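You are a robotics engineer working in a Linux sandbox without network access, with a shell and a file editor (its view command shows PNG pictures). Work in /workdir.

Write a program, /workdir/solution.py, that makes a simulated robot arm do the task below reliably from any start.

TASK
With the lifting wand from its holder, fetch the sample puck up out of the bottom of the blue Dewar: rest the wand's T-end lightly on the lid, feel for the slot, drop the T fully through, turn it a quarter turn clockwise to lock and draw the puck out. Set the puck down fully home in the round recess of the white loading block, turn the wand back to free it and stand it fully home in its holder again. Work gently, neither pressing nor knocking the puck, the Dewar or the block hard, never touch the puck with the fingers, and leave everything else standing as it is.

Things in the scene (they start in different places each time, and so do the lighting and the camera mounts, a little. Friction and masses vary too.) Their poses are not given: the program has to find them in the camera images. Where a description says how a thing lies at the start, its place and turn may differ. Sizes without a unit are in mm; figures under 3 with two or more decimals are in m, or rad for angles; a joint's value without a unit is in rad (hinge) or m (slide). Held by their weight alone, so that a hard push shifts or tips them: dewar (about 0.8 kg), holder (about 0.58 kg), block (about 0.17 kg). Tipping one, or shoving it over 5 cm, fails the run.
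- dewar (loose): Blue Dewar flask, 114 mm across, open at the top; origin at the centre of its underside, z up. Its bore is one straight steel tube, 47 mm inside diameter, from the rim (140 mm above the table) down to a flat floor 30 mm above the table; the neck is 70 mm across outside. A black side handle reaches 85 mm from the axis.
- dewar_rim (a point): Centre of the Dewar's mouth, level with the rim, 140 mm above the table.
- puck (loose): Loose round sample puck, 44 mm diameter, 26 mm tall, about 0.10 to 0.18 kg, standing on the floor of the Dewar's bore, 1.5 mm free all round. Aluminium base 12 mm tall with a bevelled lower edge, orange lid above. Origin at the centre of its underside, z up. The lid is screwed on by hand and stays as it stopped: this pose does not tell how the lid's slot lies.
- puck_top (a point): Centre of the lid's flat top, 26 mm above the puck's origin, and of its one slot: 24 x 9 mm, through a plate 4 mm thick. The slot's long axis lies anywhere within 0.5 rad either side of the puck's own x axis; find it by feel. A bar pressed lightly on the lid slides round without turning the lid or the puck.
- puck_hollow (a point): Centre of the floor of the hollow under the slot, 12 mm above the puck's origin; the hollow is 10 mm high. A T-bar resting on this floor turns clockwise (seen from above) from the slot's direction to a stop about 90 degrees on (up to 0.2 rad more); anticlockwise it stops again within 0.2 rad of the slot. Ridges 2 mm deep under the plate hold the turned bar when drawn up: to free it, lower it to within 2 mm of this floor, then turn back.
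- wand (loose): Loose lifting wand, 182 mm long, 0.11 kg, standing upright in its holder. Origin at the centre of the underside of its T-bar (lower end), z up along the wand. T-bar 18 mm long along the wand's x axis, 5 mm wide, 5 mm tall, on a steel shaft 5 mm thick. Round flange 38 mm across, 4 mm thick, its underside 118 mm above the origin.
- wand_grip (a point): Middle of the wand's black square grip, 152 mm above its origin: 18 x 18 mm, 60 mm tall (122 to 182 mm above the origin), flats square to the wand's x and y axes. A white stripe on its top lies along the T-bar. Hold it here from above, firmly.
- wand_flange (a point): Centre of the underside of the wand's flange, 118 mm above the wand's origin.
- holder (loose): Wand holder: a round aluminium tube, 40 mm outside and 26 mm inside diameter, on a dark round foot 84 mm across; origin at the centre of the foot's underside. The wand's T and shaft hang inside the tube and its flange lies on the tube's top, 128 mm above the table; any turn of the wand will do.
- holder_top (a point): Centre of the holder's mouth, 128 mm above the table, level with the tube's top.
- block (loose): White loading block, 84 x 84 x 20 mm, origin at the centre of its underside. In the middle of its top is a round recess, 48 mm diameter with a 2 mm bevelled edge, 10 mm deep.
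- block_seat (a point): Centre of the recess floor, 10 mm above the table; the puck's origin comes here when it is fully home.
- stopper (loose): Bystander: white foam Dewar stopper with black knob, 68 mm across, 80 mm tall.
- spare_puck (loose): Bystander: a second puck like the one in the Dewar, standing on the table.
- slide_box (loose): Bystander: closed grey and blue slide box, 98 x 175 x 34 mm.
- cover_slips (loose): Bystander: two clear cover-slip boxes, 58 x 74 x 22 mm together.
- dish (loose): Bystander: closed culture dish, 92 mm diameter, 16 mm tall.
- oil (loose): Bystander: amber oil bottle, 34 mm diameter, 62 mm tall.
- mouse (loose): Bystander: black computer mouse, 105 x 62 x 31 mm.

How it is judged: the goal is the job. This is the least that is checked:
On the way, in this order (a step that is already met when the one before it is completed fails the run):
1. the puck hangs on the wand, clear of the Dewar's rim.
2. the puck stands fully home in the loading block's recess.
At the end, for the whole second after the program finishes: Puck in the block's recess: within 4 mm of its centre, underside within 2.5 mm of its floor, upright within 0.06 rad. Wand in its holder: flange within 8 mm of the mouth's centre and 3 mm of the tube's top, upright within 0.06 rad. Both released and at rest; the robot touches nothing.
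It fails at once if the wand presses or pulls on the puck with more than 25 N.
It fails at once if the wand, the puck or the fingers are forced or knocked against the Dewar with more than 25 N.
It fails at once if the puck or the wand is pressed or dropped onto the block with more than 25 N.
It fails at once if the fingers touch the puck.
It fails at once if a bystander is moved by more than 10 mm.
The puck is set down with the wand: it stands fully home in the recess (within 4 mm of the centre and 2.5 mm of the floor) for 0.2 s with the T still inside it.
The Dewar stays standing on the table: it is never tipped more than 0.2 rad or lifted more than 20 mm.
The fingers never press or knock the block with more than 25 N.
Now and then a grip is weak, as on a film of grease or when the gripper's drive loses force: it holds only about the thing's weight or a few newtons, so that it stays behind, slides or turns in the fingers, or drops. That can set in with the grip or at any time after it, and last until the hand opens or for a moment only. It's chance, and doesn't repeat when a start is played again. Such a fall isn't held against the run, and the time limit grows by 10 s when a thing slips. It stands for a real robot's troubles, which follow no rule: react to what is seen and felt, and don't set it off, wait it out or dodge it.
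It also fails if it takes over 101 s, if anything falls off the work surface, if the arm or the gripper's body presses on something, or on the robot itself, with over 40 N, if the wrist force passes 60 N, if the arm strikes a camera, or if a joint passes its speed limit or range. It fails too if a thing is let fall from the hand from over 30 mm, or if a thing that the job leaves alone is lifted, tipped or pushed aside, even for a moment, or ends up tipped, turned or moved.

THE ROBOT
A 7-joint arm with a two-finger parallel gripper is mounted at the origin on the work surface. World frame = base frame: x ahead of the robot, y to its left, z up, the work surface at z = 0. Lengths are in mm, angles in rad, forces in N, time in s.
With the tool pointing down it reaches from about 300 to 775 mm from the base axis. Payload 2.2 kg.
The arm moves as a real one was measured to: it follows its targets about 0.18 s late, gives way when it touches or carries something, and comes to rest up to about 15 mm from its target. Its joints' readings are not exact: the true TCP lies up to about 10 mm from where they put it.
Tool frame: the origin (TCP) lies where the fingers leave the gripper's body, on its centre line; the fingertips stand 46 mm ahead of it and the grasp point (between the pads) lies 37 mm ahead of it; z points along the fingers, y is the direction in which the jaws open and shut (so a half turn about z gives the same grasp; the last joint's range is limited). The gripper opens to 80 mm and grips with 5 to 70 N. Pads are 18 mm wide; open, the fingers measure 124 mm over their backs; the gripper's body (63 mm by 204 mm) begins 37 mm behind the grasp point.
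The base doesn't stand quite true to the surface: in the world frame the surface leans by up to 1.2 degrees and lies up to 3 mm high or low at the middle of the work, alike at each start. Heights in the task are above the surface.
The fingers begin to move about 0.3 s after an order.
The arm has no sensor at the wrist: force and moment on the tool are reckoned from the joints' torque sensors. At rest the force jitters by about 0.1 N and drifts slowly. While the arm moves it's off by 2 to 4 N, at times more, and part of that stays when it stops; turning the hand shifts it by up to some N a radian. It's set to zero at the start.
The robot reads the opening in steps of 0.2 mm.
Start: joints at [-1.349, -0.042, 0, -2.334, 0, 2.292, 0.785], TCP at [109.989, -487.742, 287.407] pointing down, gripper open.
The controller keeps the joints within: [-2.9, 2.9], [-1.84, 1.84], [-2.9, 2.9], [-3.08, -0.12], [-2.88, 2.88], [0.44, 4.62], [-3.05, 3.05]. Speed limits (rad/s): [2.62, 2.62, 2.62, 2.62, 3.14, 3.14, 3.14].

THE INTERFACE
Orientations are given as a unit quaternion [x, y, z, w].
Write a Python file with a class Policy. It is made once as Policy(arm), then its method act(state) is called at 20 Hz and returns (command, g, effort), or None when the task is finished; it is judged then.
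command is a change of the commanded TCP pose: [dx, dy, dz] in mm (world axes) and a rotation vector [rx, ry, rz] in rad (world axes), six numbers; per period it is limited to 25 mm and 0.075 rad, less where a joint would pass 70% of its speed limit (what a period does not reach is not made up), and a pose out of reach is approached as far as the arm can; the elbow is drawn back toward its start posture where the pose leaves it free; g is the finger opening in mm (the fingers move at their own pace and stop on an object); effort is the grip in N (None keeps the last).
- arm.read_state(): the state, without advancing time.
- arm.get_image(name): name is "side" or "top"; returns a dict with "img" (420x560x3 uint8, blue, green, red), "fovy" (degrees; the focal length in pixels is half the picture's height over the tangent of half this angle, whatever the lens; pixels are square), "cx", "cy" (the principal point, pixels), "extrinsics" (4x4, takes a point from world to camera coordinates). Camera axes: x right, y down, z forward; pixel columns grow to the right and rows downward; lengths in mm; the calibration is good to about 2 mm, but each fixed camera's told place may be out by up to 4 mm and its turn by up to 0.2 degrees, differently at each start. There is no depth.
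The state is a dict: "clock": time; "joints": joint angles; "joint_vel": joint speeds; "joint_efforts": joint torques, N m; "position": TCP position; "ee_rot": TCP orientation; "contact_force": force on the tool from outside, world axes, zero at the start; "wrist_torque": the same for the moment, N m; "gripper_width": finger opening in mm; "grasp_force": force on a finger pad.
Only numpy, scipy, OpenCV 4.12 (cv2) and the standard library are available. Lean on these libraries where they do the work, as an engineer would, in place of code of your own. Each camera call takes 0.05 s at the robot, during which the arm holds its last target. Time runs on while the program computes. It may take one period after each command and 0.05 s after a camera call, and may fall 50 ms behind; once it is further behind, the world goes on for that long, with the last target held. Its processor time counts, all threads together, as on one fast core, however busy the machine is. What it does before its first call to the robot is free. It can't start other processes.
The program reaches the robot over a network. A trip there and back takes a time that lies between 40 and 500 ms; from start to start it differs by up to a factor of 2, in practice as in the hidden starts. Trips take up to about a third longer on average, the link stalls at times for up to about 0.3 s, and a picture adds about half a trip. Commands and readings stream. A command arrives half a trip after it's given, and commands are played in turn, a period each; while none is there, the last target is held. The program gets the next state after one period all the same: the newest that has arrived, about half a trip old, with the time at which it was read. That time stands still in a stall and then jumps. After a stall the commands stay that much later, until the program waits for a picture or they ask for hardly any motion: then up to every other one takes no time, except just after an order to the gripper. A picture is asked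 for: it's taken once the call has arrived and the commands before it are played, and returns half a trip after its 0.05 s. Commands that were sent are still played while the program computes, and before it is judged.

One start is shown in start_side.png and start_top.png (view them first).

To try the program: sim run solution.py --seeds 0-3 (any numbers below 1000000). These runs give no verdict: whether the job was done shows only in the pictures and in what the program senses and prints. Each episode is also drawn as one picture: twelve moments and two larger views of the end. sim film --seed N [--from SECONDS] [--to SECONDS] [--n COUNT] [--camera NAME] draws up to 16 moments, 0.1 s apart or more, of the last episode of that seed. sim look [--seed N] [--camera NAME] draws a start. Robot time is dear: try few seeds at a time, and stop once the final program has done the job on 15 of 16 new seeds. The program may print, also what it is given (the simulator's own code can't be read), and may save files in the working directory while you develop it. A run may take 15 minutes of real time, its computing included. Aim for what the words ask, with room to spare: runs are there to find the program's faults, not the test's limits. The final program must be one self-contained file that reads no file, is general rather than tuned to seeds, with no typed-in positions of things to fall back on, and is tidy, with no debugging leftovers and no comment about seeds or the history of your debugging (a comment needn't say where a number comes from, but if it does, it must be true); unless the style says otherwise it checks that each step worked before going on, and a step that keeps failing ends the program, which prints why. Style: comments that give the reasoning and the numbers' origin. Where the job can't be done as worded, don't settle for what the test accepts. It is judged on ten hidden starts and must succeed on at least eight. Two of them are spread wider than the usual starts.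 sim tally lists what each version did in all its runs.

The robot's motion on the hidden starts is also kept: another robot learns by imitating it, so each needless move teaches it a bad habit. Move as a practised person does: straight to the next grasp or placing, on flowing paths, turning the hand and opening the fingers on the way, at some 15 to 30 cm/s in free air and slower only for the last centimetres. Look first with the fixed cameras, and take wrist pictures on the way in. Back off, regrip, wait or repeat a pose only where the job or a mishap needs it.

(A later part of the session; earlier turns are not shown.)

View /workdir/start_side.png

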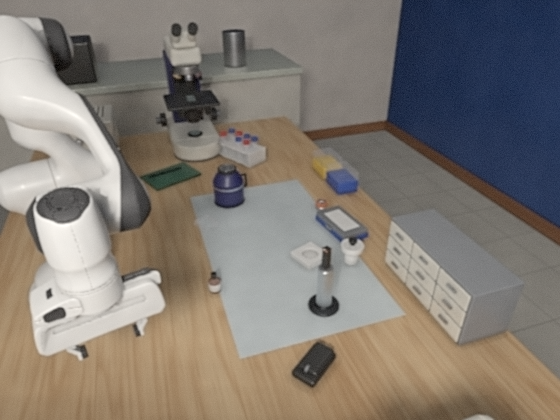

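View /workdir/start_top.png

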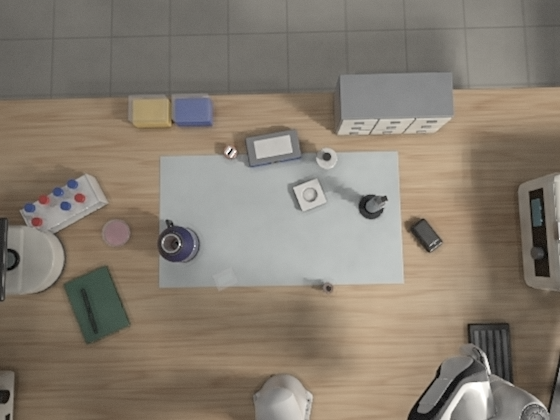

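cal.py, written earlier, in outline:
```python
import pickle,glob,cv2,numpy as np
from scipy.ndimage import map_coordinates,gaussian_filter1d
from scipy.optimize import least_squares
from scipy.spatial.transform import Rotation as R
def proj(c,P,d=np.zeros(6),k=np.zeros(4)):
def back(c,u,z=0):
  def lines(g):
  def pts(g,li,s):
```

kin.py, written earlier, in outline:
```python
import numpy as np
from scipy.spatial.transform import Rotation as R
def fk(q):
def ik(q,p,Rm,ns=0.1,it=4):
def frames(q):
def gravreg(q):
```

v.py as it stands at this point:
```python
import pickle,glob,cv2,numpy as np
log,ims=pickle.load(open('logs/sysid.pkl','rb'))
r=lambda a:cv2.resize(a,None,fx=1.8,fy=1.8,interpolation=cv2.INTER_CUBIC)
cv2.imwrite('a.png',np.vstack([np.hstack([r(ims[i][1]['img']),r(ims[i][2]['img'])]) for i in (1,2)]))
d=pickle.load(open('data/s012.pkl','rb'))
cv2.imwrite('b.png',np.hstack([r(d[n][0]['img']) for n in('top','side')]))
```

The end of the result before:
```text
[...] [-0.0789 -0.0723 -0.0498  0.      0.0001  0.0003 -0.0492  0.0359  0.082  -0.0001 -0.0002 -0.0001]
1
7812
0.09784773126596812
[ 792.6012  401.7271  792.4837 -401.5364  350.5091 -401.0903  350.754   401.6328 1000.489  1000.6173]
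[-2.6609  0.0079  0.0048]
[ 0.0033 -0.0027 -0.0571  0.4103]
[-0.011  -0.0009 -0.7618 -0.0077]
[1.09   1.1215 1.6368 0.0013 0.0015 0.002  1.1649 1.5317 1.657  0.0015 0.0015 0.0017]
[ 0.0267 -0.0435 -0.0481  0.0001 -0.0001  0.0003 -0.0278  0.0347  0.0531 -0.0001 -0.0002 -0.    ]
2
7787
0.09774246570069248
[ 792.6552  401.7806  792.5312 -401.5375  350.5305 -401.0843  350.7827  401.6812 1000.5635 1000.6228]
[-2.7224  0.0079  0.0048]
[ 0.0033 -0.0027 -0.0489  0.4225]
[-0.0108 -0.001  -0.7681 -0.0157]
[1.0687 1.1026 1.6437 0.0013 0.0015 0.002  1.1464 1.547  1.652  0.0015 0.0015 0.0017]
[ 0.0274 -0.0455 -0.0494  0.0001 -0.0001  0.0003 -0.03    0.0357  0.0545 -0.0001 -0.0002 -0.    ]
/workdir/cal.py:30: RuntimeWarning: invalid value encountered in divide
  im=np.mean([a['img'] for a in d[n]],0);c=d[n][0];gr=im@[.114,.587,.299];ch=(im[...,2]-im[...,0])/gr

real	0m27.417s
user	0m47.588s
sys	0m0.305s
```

```bash
cd /workdir; cat > v.py <<'E'
from cal import *
from kin import *
log,ims=pickle.load(open('logs/sysid.pkl','rb'))
rows=[[],[],[]]
def crop(c,P,w=40,s=4):
    u=proj(c,P[None])[0];M=np.array([[s,0,w*s-s*u[0]],[0,s,w*s-s*u[1]]]);im=cv2.warpAffine(c['img'],M,(2*w*s,2*w*s),flags=cv2.INTER_CUBIC);cv2.circle(im,(w*s,w*s),2,(0,0,255),-1);return im
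for st,a,b in ims:
    p,Rm,J=fk(st['joints'])
    rows[0].append(crop(a,p-Rm[:,2]*255));rows[1].append(crop(b,p-Rm[:,2]*255));rows[2].append(crop(b,p+Rm[:,2]*0))
cv2.imwrite('a.png',np.vstack([np.hstack(r) for r in rows]))
x=np.load('cal.npy');rows=[]
for i,d in enumerate(D):
    c=d['side'][0];p,Rm,J=fk(d['st']['joints']);P=p-Rm[:,2]*255
    g=np.linspace(-70,70,280);Q=P+g[None,:,None]*[1,0,0]-g[:,None,None]*[0,1,0]
    u=proj(c,Q.reshape(-1,3),x[21+12*i+6:][:6],x[17:21]).reshape(280,280,2).astype(np.float32)
    im=cv2.remap(c['img'],u,None,cv2.INTER_CUBIC);cv2.circle(im,(140,140),84,(0,0,255),1);rows.append(im)
cv2.imwrite('b.png',np.vstack([np.hstack(rows[i:i+6]) for i in range(0,24,6)]))
E
python3 v.py
```

View /workdir/a.png

View /workdir/b.png

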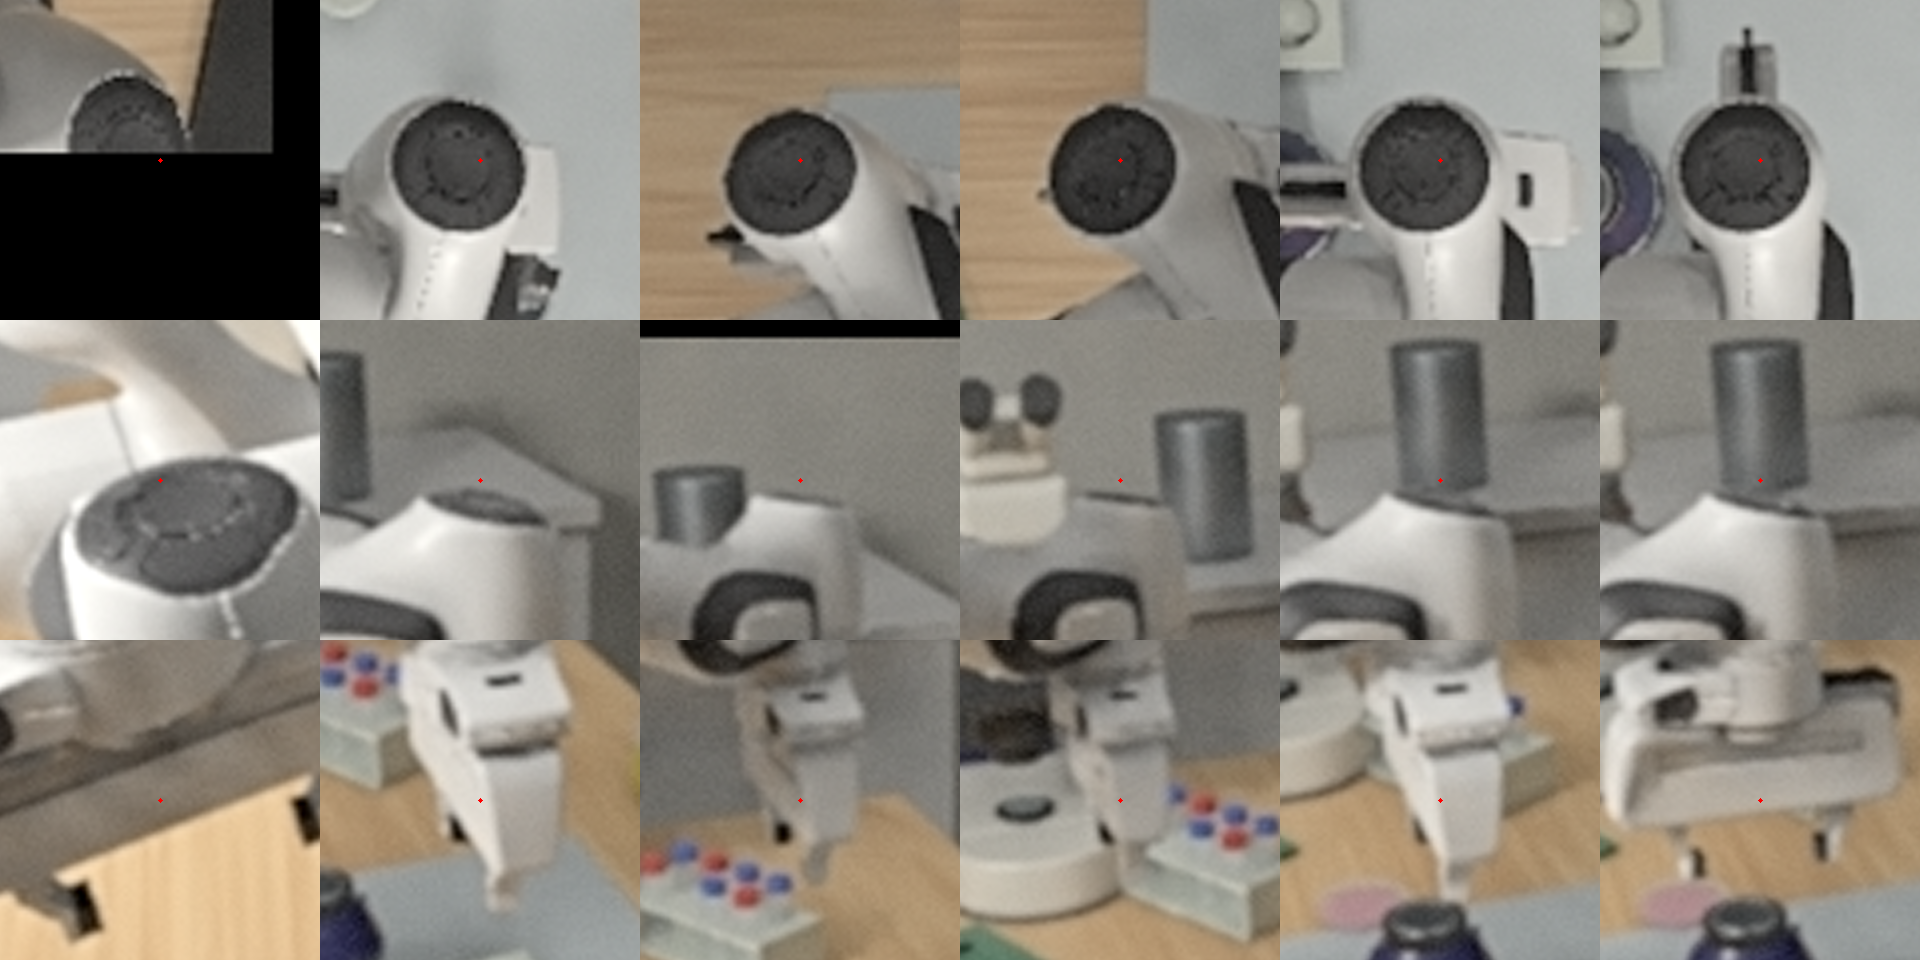

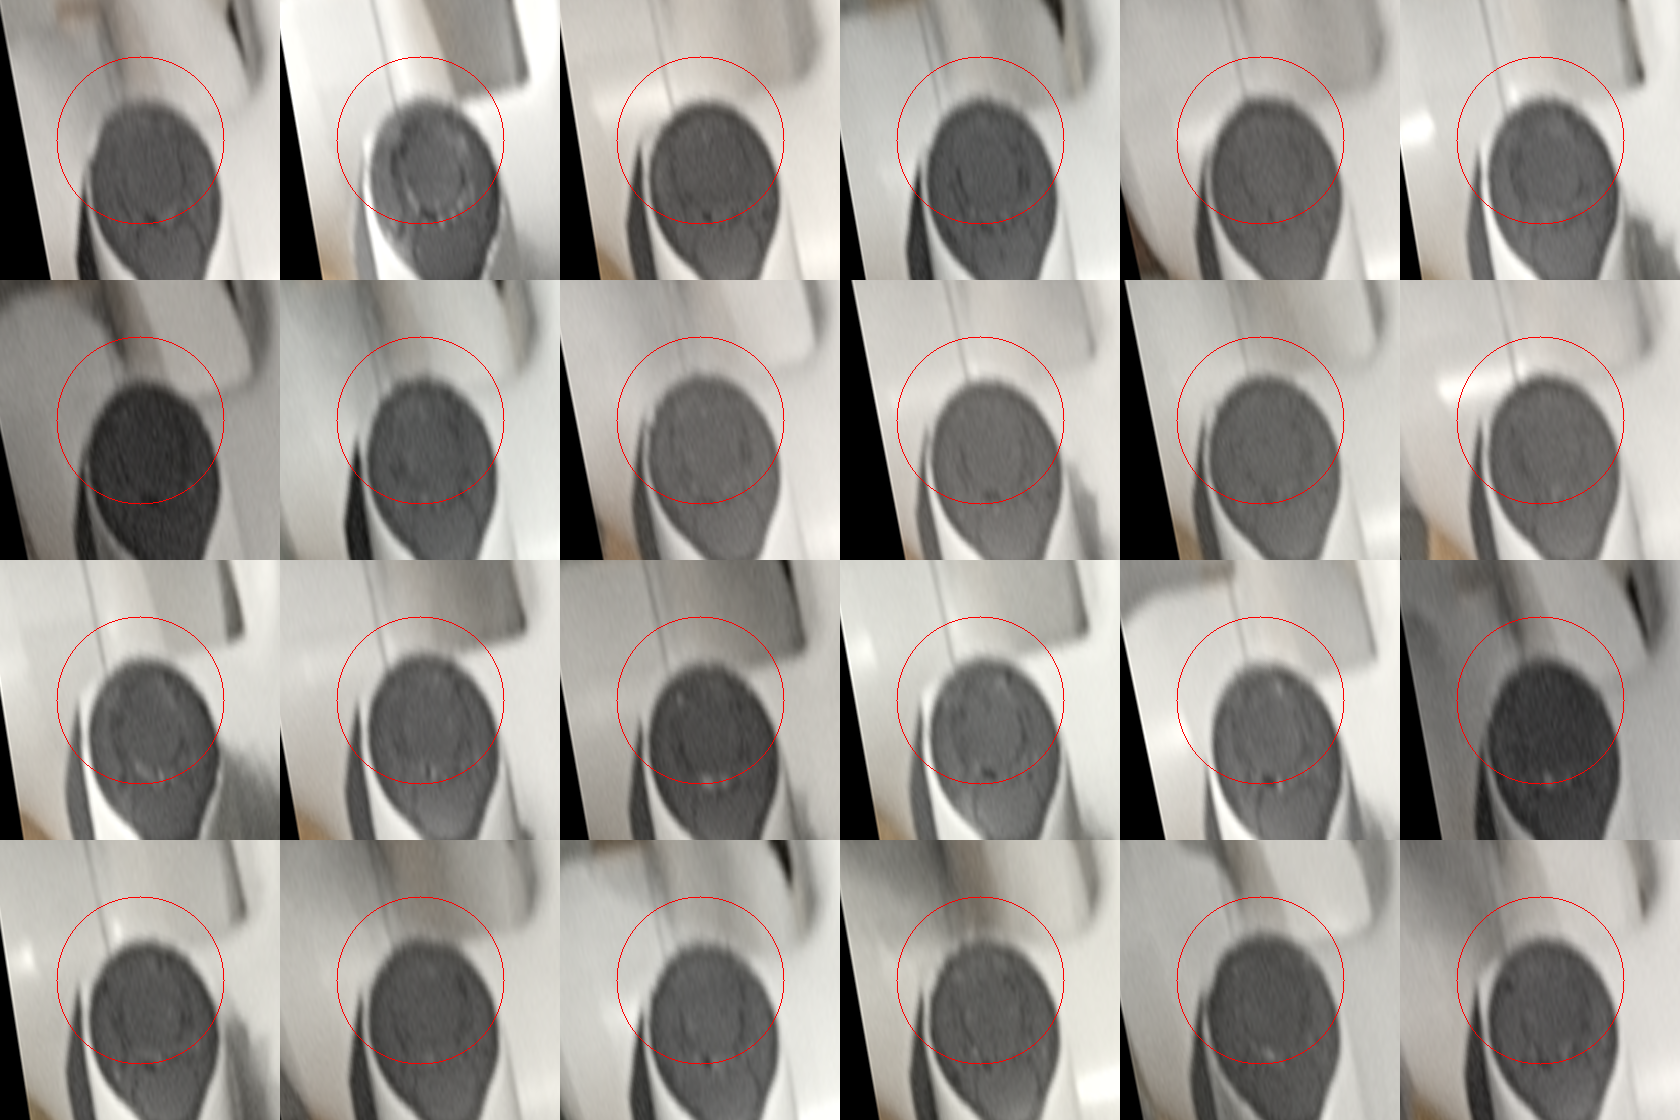

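```bash
cd /workdir; cat > vis.py <<'E'
import cv2
import numpy as np
from scipy.ndimage import gaussian_filter1d, map_coordinates
from scipy.optimize import least_squares
from scipy.spatial.transform import Rotation

UP = np.array([-0.0079, -0.0048, 1.0]); UP /= np.linalg.norm(UP)
TABLE_R = Rotation.align_vectors([UP], [[0, 0, 1]])[0].as_matrix()
TABLE_P = np.array([0, 0, -2.0 - 0.0079 * 550])

class View:
    def __init__(self, shots):
        s = shots[0]
        self.bgr = np.mean([x["img"] for x in shots], axis=0).astype(np.float32)
        self.grey = cv2.cvtColor(self.bgr, cv2.COLOR_BGR2GRAY)
        self.f = self.grey.shape[0] / 2 / np.tan(np.radians(s["fovy"]) / 2)
        self.c = np.array([s["cx"], s["cy"]])
        e = np.asarray(s["extrinsics"])
        self.R, self.t = e[:3, :3] @ TABLE_R, e[:3, :3] @ TABLE_P + e[:3, 3]
        self.eye = -self.R.T @ self.t
    def project(self, p):
        x = p @ self.R.T + self.t
        return x[..., :2] / x[..., 2:] * self.f + self.c
    def sample(self, p, img=None):
        u = self.project(p)
        return map_coordinates(self.grey if img is None else img, [u[..., 1], u[..., 0]], order=3, mode="nearest")
    def plan(self, img, z, x0, y0, nx, ny, step):
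        k = np.array([[self.f, 0, self.c[0]], [0, self.f, self.c[1]], [0, 0, 1]])
        h = k @ np.c_[self.R[:, 1] * step, self.R[:, 0] * step, self.R @ [x0, y0, z] + self.t]
        return cv2.warpPerspective(img, h, (ny, nx), flags=cv2.INTER_CUBIC | cv2.WARP_INVERSE_MAP, borderMode=cv2.BORDER_REPLICATE)

AREA = (230.0, -520.0, 320, 520, 2.0)
def ring(n):
    a = np.arange(n) * 2 * np.pi / n
    return np.c_[np.cos(a), np.sin(a)]
def shifted(img, d):
    return cv2.warpAffine(img, np.array([[1, 0, d[1]], [0, 1, d[0]]]), img.shape[::-1], flags=cv2.INTER_LINEAR | cv2.WARP_INVERSE_MAP)
def ring_votes(img, r_a, r_b, sat, n=24):
    st = AREA[4]
    return np.mean([np.clip((shifted(img, u * r_a / st) - shifted(img, u * r_b / st)) / sat, -1, 1) for u in ring(n)], axis=0)
def peaks(score, n, apart=40):
    score = score.copy(); out = []
    for _ in range(n):
        i, j = np.unravel_index(score.argmax(), score.shape)
        out.append((np.array([AREA[0] + i * AREA[4], AREA[1] + j * AREA[4]]), float(score[i, j])))
        cv2.circle(score, (int(j), int(i)), int(apart / AREA[4]), -9, -1)
    return out
def maps(top, side):
    lg = np.log(top.grey + 10)
    p = lambda z: top.plan(lg, z, *AREA)
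    s = cv2.GaussianBlur(side.bgr, (0, 0), 1.5) + 10
    blue = np.clip(np.log(s[..., 0] / s[..., 1]) / 0.3, 0, 1)
    rim = p(140)
    dewar = (ring_votes(rim, 27, 34, .2) + ring_votes(rim, 27, 20, .15) + ring_votes(p(70), 63, 51, .2) + (side.plan(blue, 25, *AREA)+side.plan(blue, 80, *AREA))/2) / 4
    sl = np.log(side.grey + 10)
    post = []
    for z in (140, 155, 170):
        g = side.plan(sl, z, *AREA)
        post.append(np.clip((np.minimum(shifted(g, (9, 0)), shifted(g, (-9, 0))) - g) / .3, 0, 1))
    post = cv2.dilate(np.mean(post, axis=0), np.ones((5, 5), np.uint8))
    foot = p(5)
    holder = (2 * ring_votes(foot, 46, 38, .25) + post) / 3
    face = p(20)
    gx, gy = (cv2.Sobel(face, cv2.CV_32F, *o) / 8 for o in ((0, 1), (1, 0)))
    edge = lambda u: np.minimum(np.abs(gx * u[0] + gy * u[1]) / .025, 1) - np.minimum(np.abs(gx * u[1] - gy * u[0]) / .025, 1)
    recess = np.mean([shifted(cv2.blur(edge(u), (3, 3)), u * 12.5) for u in ring(24)], axis=0)
    sq = []
    for a in np.arange(12) * np.pi / 24:
        t = 0
        for b in (a, a + np.pi / 2):
            u = np.array([np.cos(b), np.sin(b)]); v = np.array([-u[1], u[0]])
            k = np.zeros((41, 41), np.float32); e = np.rint(20 + 17 * np.array([v, -v])[:, ::-1]).astype(int)
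            cv2.line(k, tuple(e[0]), tuple(e[1]), 1)
            l = cv2.filter2D(edge(u), -1, k / k.sum())
            t = t + shifted(l, u * 21) + shifted(l, -u * 21)
        sq.append(t / 4)
    block = (recess + np.max(sq, axis=0)) / 2
    return dewar, holder, block, np.argmax(sq, axis=0) * np.pi / 24
E
cat > t1.py <<'E'
from vis import *
import pickle,glob,time
D=[pickle.load(open(x,'rb')) for x in sorted(glob.glob('data/s0*'))]
out=[]
for i,d in enumerate(D):
    top,side=View(d['top'][:1]),View(d['side'][:1]);t=time.process_time()
    m=maps(top,side);t=time.process_time()-t
    P=[peaks(x,2) for x in m[:3]];out.append([p[0][0] for p in P])
    print(i,'%.2f'%t,*['%s %.2f / %s %.2f |'%(p[0][0],p[0][1],p[1][0],p[1][1]) for p in P])
np.save('coarse.npy',out)
rows=[];r2=[]
for d,o in zip(D,out):
    top,side=View(d['top']),View(d['side'])
    g=top.plan(top.grey,182,o[1][0]-30,o[1][1]-30,200,200,.3)[::-1,::-1]
    u=side.project(np.r_[o[1],160]);s=10;M=np.array([[s,0,60-s*u[0]],[0,s,120-s*u[1]]]);h=cv2.warpAffine(side.grey,M,(120,200),flags=cv2.INTER_CUBIC)
    rows.append(np.hstack([cv2.normalize(x,None,0,255,cv2.NORM_MINMAX) for x in(g,h)]))
    r2.append(cv2.normalize(top.plan(top.grey,20,o[2][0]-75,o[2][1]-75,300,300,.5)[::-1,::-1],None,0,255,cv2.NORM_MINMAX))
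cv2.imwrite('a.png',np.vstack([np.hstack(rows[i:i+6]) for i in range(0,24,6)]))
cv2.imwrite('b.png',np.vstack([np.hstack(r2[i:i+6]) for i in range(0,24,6)]))
E
OMP_NUM_THREADS=1 python3 t1.py
```

View /workdir/a.png

View /workdir/b.png

```text
Traceback (most recent call last):
  File "/workdir/t1.py", line 7, in <module>
    m=maps(top,side);t=time.process_time()-t
  File "/workdir/vis.py", line 59, in maps
    post.append(np.clip((np.minimum(shifted(g, (9, 0)), shifted(g, (-9, 0))) - g) / .3, 0, 1))
                                    ~~~~~~~^^^^^^^^^^^
  File "/workdir/vis.py", line 37, in shifted
    return cv2.warpAffine(img, np.array([[1, 0, d[1]], [0, 1, d[0]]]), img.shape[::-1], flags=cv2.INTER_LINEAR | cv2.WARP_INVERSE_MAP)
           ~~~~~~~~~~~~~~^^^^^^^^^^^^^^^^^^^^^^^^^^^^^^^^^^^^^^^^^^^^^^^^^^^^^^^^^^^^^^^^^^^^^^^^^^^^^^^^^^^^^^^^^^^^^^^^^^^^^^^^^^^^^
cv2.error: OpenCV(4.12.0) /io/opencv/modules/imgproc/src/imgwarp.cpp:2729: error: (-215:Assertion failed) (M0.type() == CV_32F || M0.type() == CV_64F) && M0.rows == 2 && M0.cols == 3 in function 'warpAffine'
```

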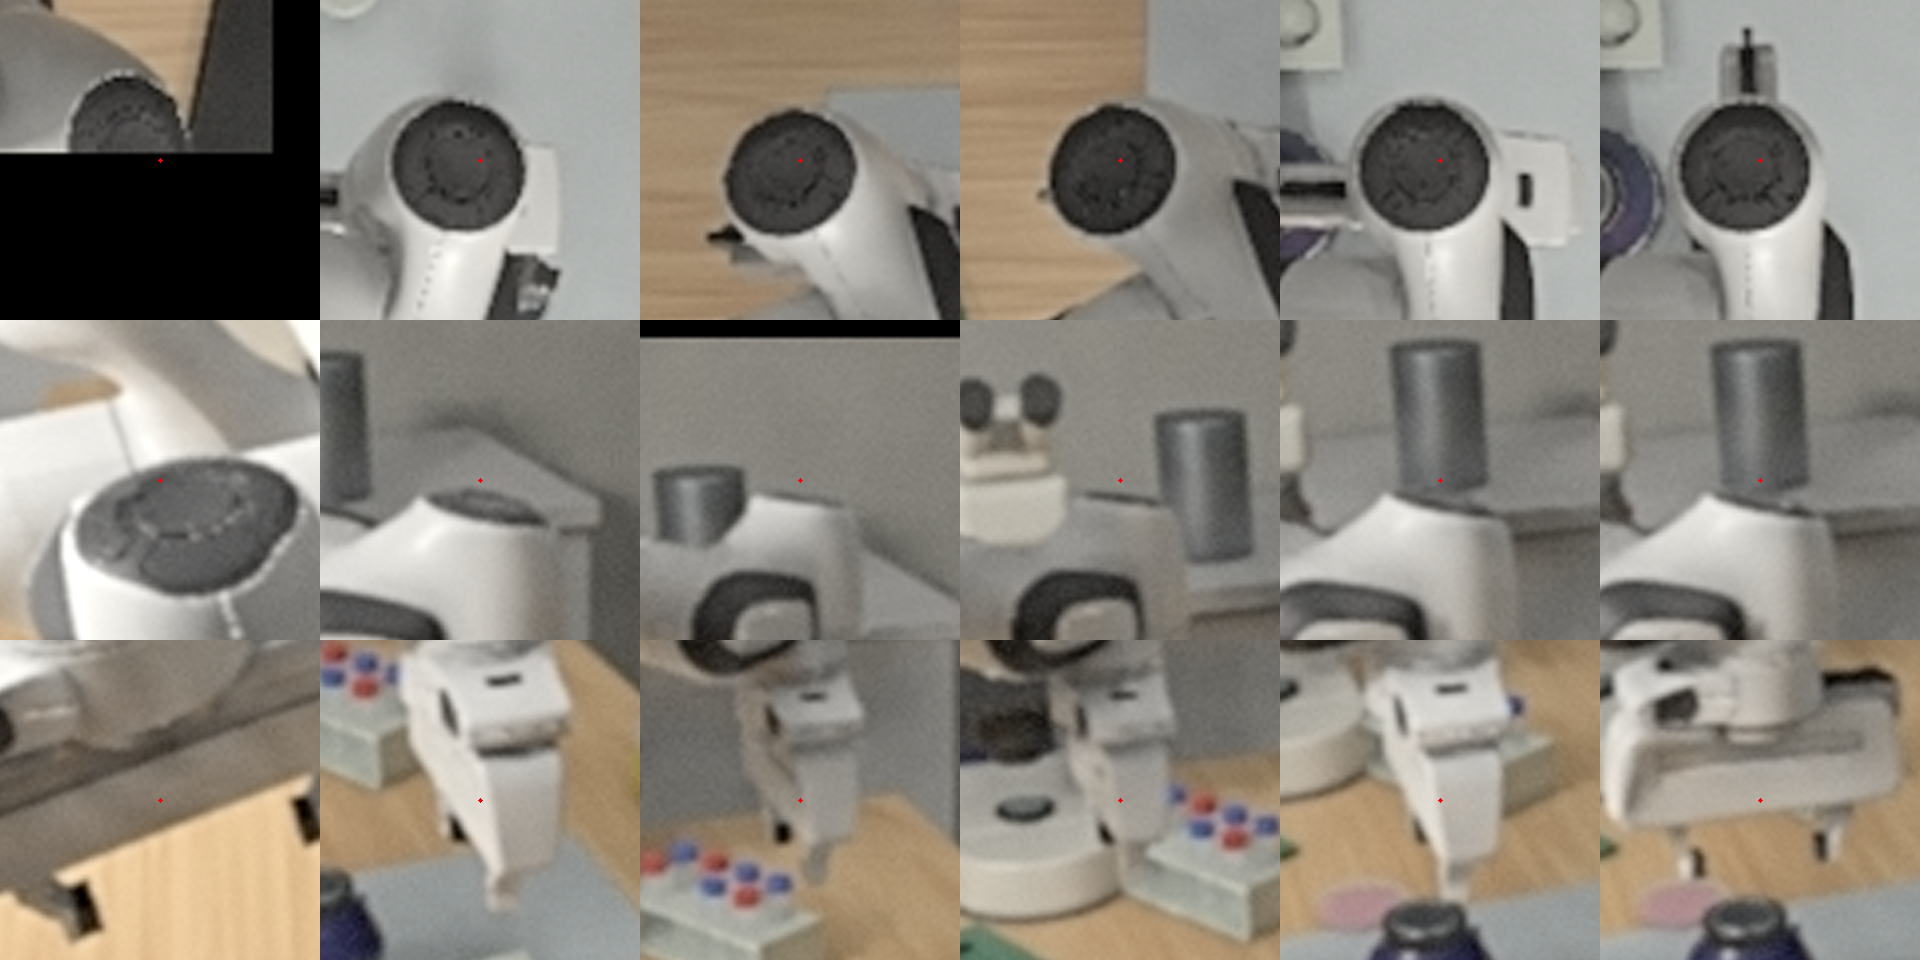

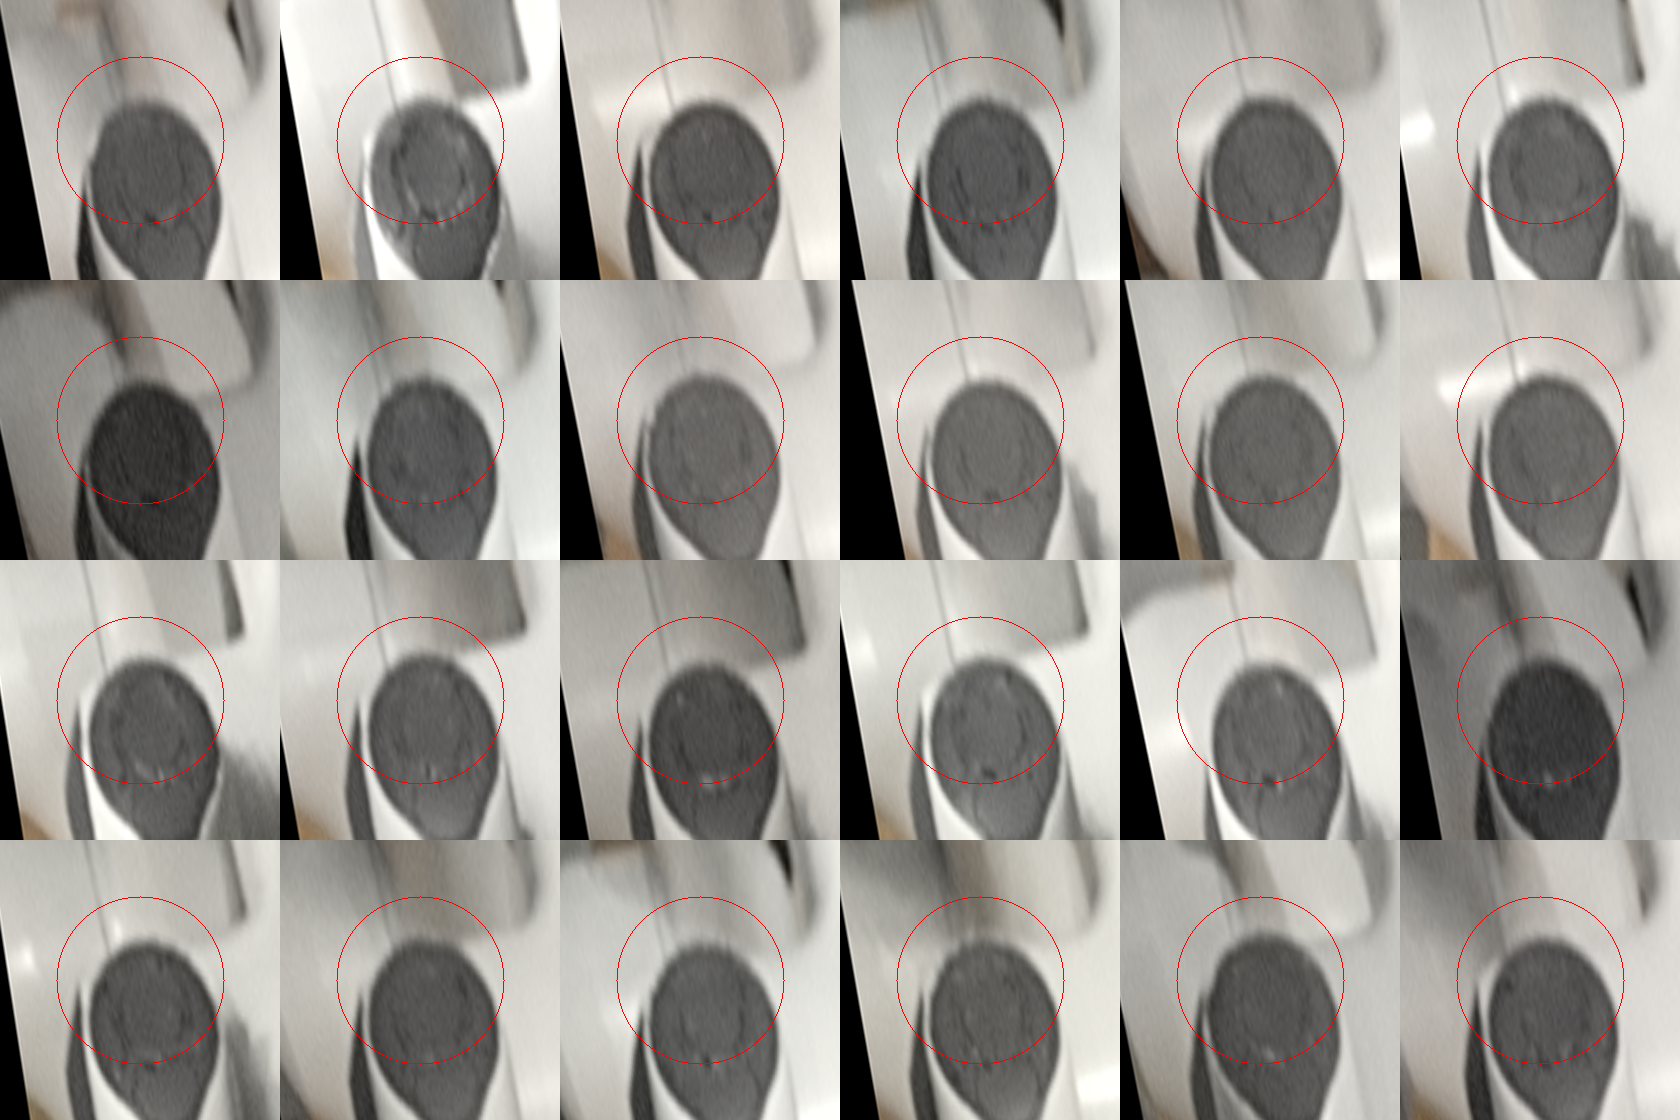

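```bash
cd /workdir; sed -i 's/np.array(\[\[1, 0, d\[1\]\], \[0, 1, d\[0\]\]\])/np.array([[1.0, 0, d[1]], [0, 1, d[0]]])/' vis.py; OMP_NUM_THREADS=1 python3 t1.py
```

```text
0 0.55 [ 526. -304.] 0.95 / [ 502. -266.] 0.50 | [604. 250.] 0.93 / [ 470. -448.] 0.73 | [506.  82.] 0.58 / [ 794. -146.] 0.32 |
1 0.51 [460. 148.] 0.87 / [422. 126.] 0.43 | [ 478. -260.] 1.00 / [ 812. -354.] 0.45 | [610. 132.] 0.55 / [466. 160.] 0.31 |
2 0.52 [520. -92.] 0.86 / [562. -70.] 0.41 | [480. 308.] 0.96 / [ 508. -110.] 0.51 | [ 508. -258.] 0.54 / [392. 434.] 0.26 |
3 0.50 [552. 274.] 0.93 / [572. 226.] 0.45 | [ 686. -224.] 0.95 / [540. 286.] 0.52 | [448.  52.] 0.68 / [742. 168.] 0.32 |
4 0.55 [714. -18.] 0.86 / [672. -30.] 0.40 | [506. 334.] 0.92 / [792. -76.] 0.51 | [ 690. -168.] 0.70 / [ 712. -438.] 0.32 |
5 0.58 [ 528. -238.] 0.86 / [ 508. -198.] 0.54 | [620.   0.] 1.00 / [ 540. -234.] 0.60 | [518. 162.] 0.53 / [780. 174.] 0.29 |
6 0.56 [ 572. -206.] 0.90 / [ 740. -186.] 0.39 | [598.   2.] 1.00 / [ 560. -228.] 0.54 | [586. 388.] 0.59 / [772.  40.] 0.31 |
7 0.56 [ 608. -226.] 0.87 / [ 596. -184.] 0.44 | [502. 230.] 0.99 / [508. 278.] 0.51 | [614. -12.] 0.52 / [ 768. -224.] 0.28 |
8 0.55 [440.  16.] 0.84 / [ 736. -156.] 0.35 | [ 448. -324.] 0.95 / [418.  24.] 0.48 | [584. 150.] 0.51 / [752. 142.] 0.30 |
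9 0.54 [ 556. -258.] 0.87 / [ 512. -280.] 0.36 | [594. 328.] 0.90 / [590. 382.] 0.52 | [ 654. -136.] 0.42 / [490. 436.] 0.31 |
10 0.54 [ 580. -284.] 0.79 / [ 556. -244.] 0.37 | [526. 352.] 0.91 / [ 572. -310.] 0.49 | [578. -36.] 0.55 / [744. 186.] 0.30 |
11 0.55 [ 440. -116.] 0.84 / [484. -92.] 0.35 | [ 578. -348.] 0.95 / [ 608. -312.] 0.56 | [418. 186.] 0.69 / [736. 214.] 0.35 |
12 0.55 [ 632. -210.] 0.87 / [ 610. -172.] 0.41 | [616. 362.] 0.93 / [ 632. -238.] 0.47 | [484. 146.] 0.66 / [ 796. -156.] 0.30 |
13 0.52 [ 472. -250.] 0.89 / [ 440. -212.] 0.42 | [608. 192.] 0.99 / [ 460. -250.] 0.50 | [696.  58.] 0.61 / [742. 222.] 0.35 |
14 0.53 [664. 270.] 0.89 / [624. 240.] 0.50 | [ 576. -178.] 1.00 / [652. 110.] 0.57 | [634.  94.] 0.53 / [ 756. -200.] 0.29 |
15 0.52 [654. 154.] 0.91 / [650. 114.] 0.39 | [ 428. -184.] 1.00 / [ 446. -148.] 0.49 | [474. 184.] 0.59 / [674. 168.] 0.30 |
16 0.54 [ 398. -320.] 0.86 / [ 440. -302.] 0.44 | [548. 256.] 0.98 / [ 370. -316.] 0.62 | [628.  96.] 0.61 / [746. 188.] 0.34 |
17 0.56 [490. -90.] 0.88 / [534. -62.] 0.42 | [ 568. -358.] 0.92 / [ 810. -356.] 0.50 | [452. 230.] 0.64 / [466. 438.] 0.31 |
18 0.56 [654.  76.] 0.94 / [614.  66.] 0.45 | [ 556. -312.] 0.98 / [ 498. -472.] 0.76 | [604. 330.] 0.58 / [750. 222.] 0.31 |
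19 0.57 [410. 308.] 0.92 / [ 760. -152.] 0.42 | [ 530. -346.] 0.93 / [ 498. -496.] 0.54 | [550.  90.] 0.66 / [750. 214.] 0.32 |
20 0.57 [464.  -2.] 0.89 / [456.  48.] 0.44 | [ 592. -324.] 0.90 / [450.  12.] 0.49 | [494. 328.] 0.57 / [754. 142.] 0.29 |
21 0.59 [ 560. -156.] 0.89 / [ 536. -122.] 0.42 | [560.  44.] 1.00 / [ 548. -178.] 0.57 | [600. 194.] 0.56 / [ 798. -200.] 0.31 |
22 0.56 [ 482. -270.] 0.83 / [ 756. -146.] 0.42 | [466. -78.] 1.00 / [ 462. -288.] 0.56 | [576. 374.] 0.57 / [808.  30.] 0.31 |
23 0.56 [684.  28.] 0.93 / [644.  38.] 0.47 | [472. 344.] 0.89 / [ 632. -254.] 0.48 | [ 640. -272.] 0.63 / [ 768. -120.] 0.35 |
[ WARN:0@8.460] global loadsave.cpp:1063 imwrite_ Unsupported depth image for selected encoder is fallbacked to CV_8U.
```

View /workdir/a.png

View /workdir/b.png

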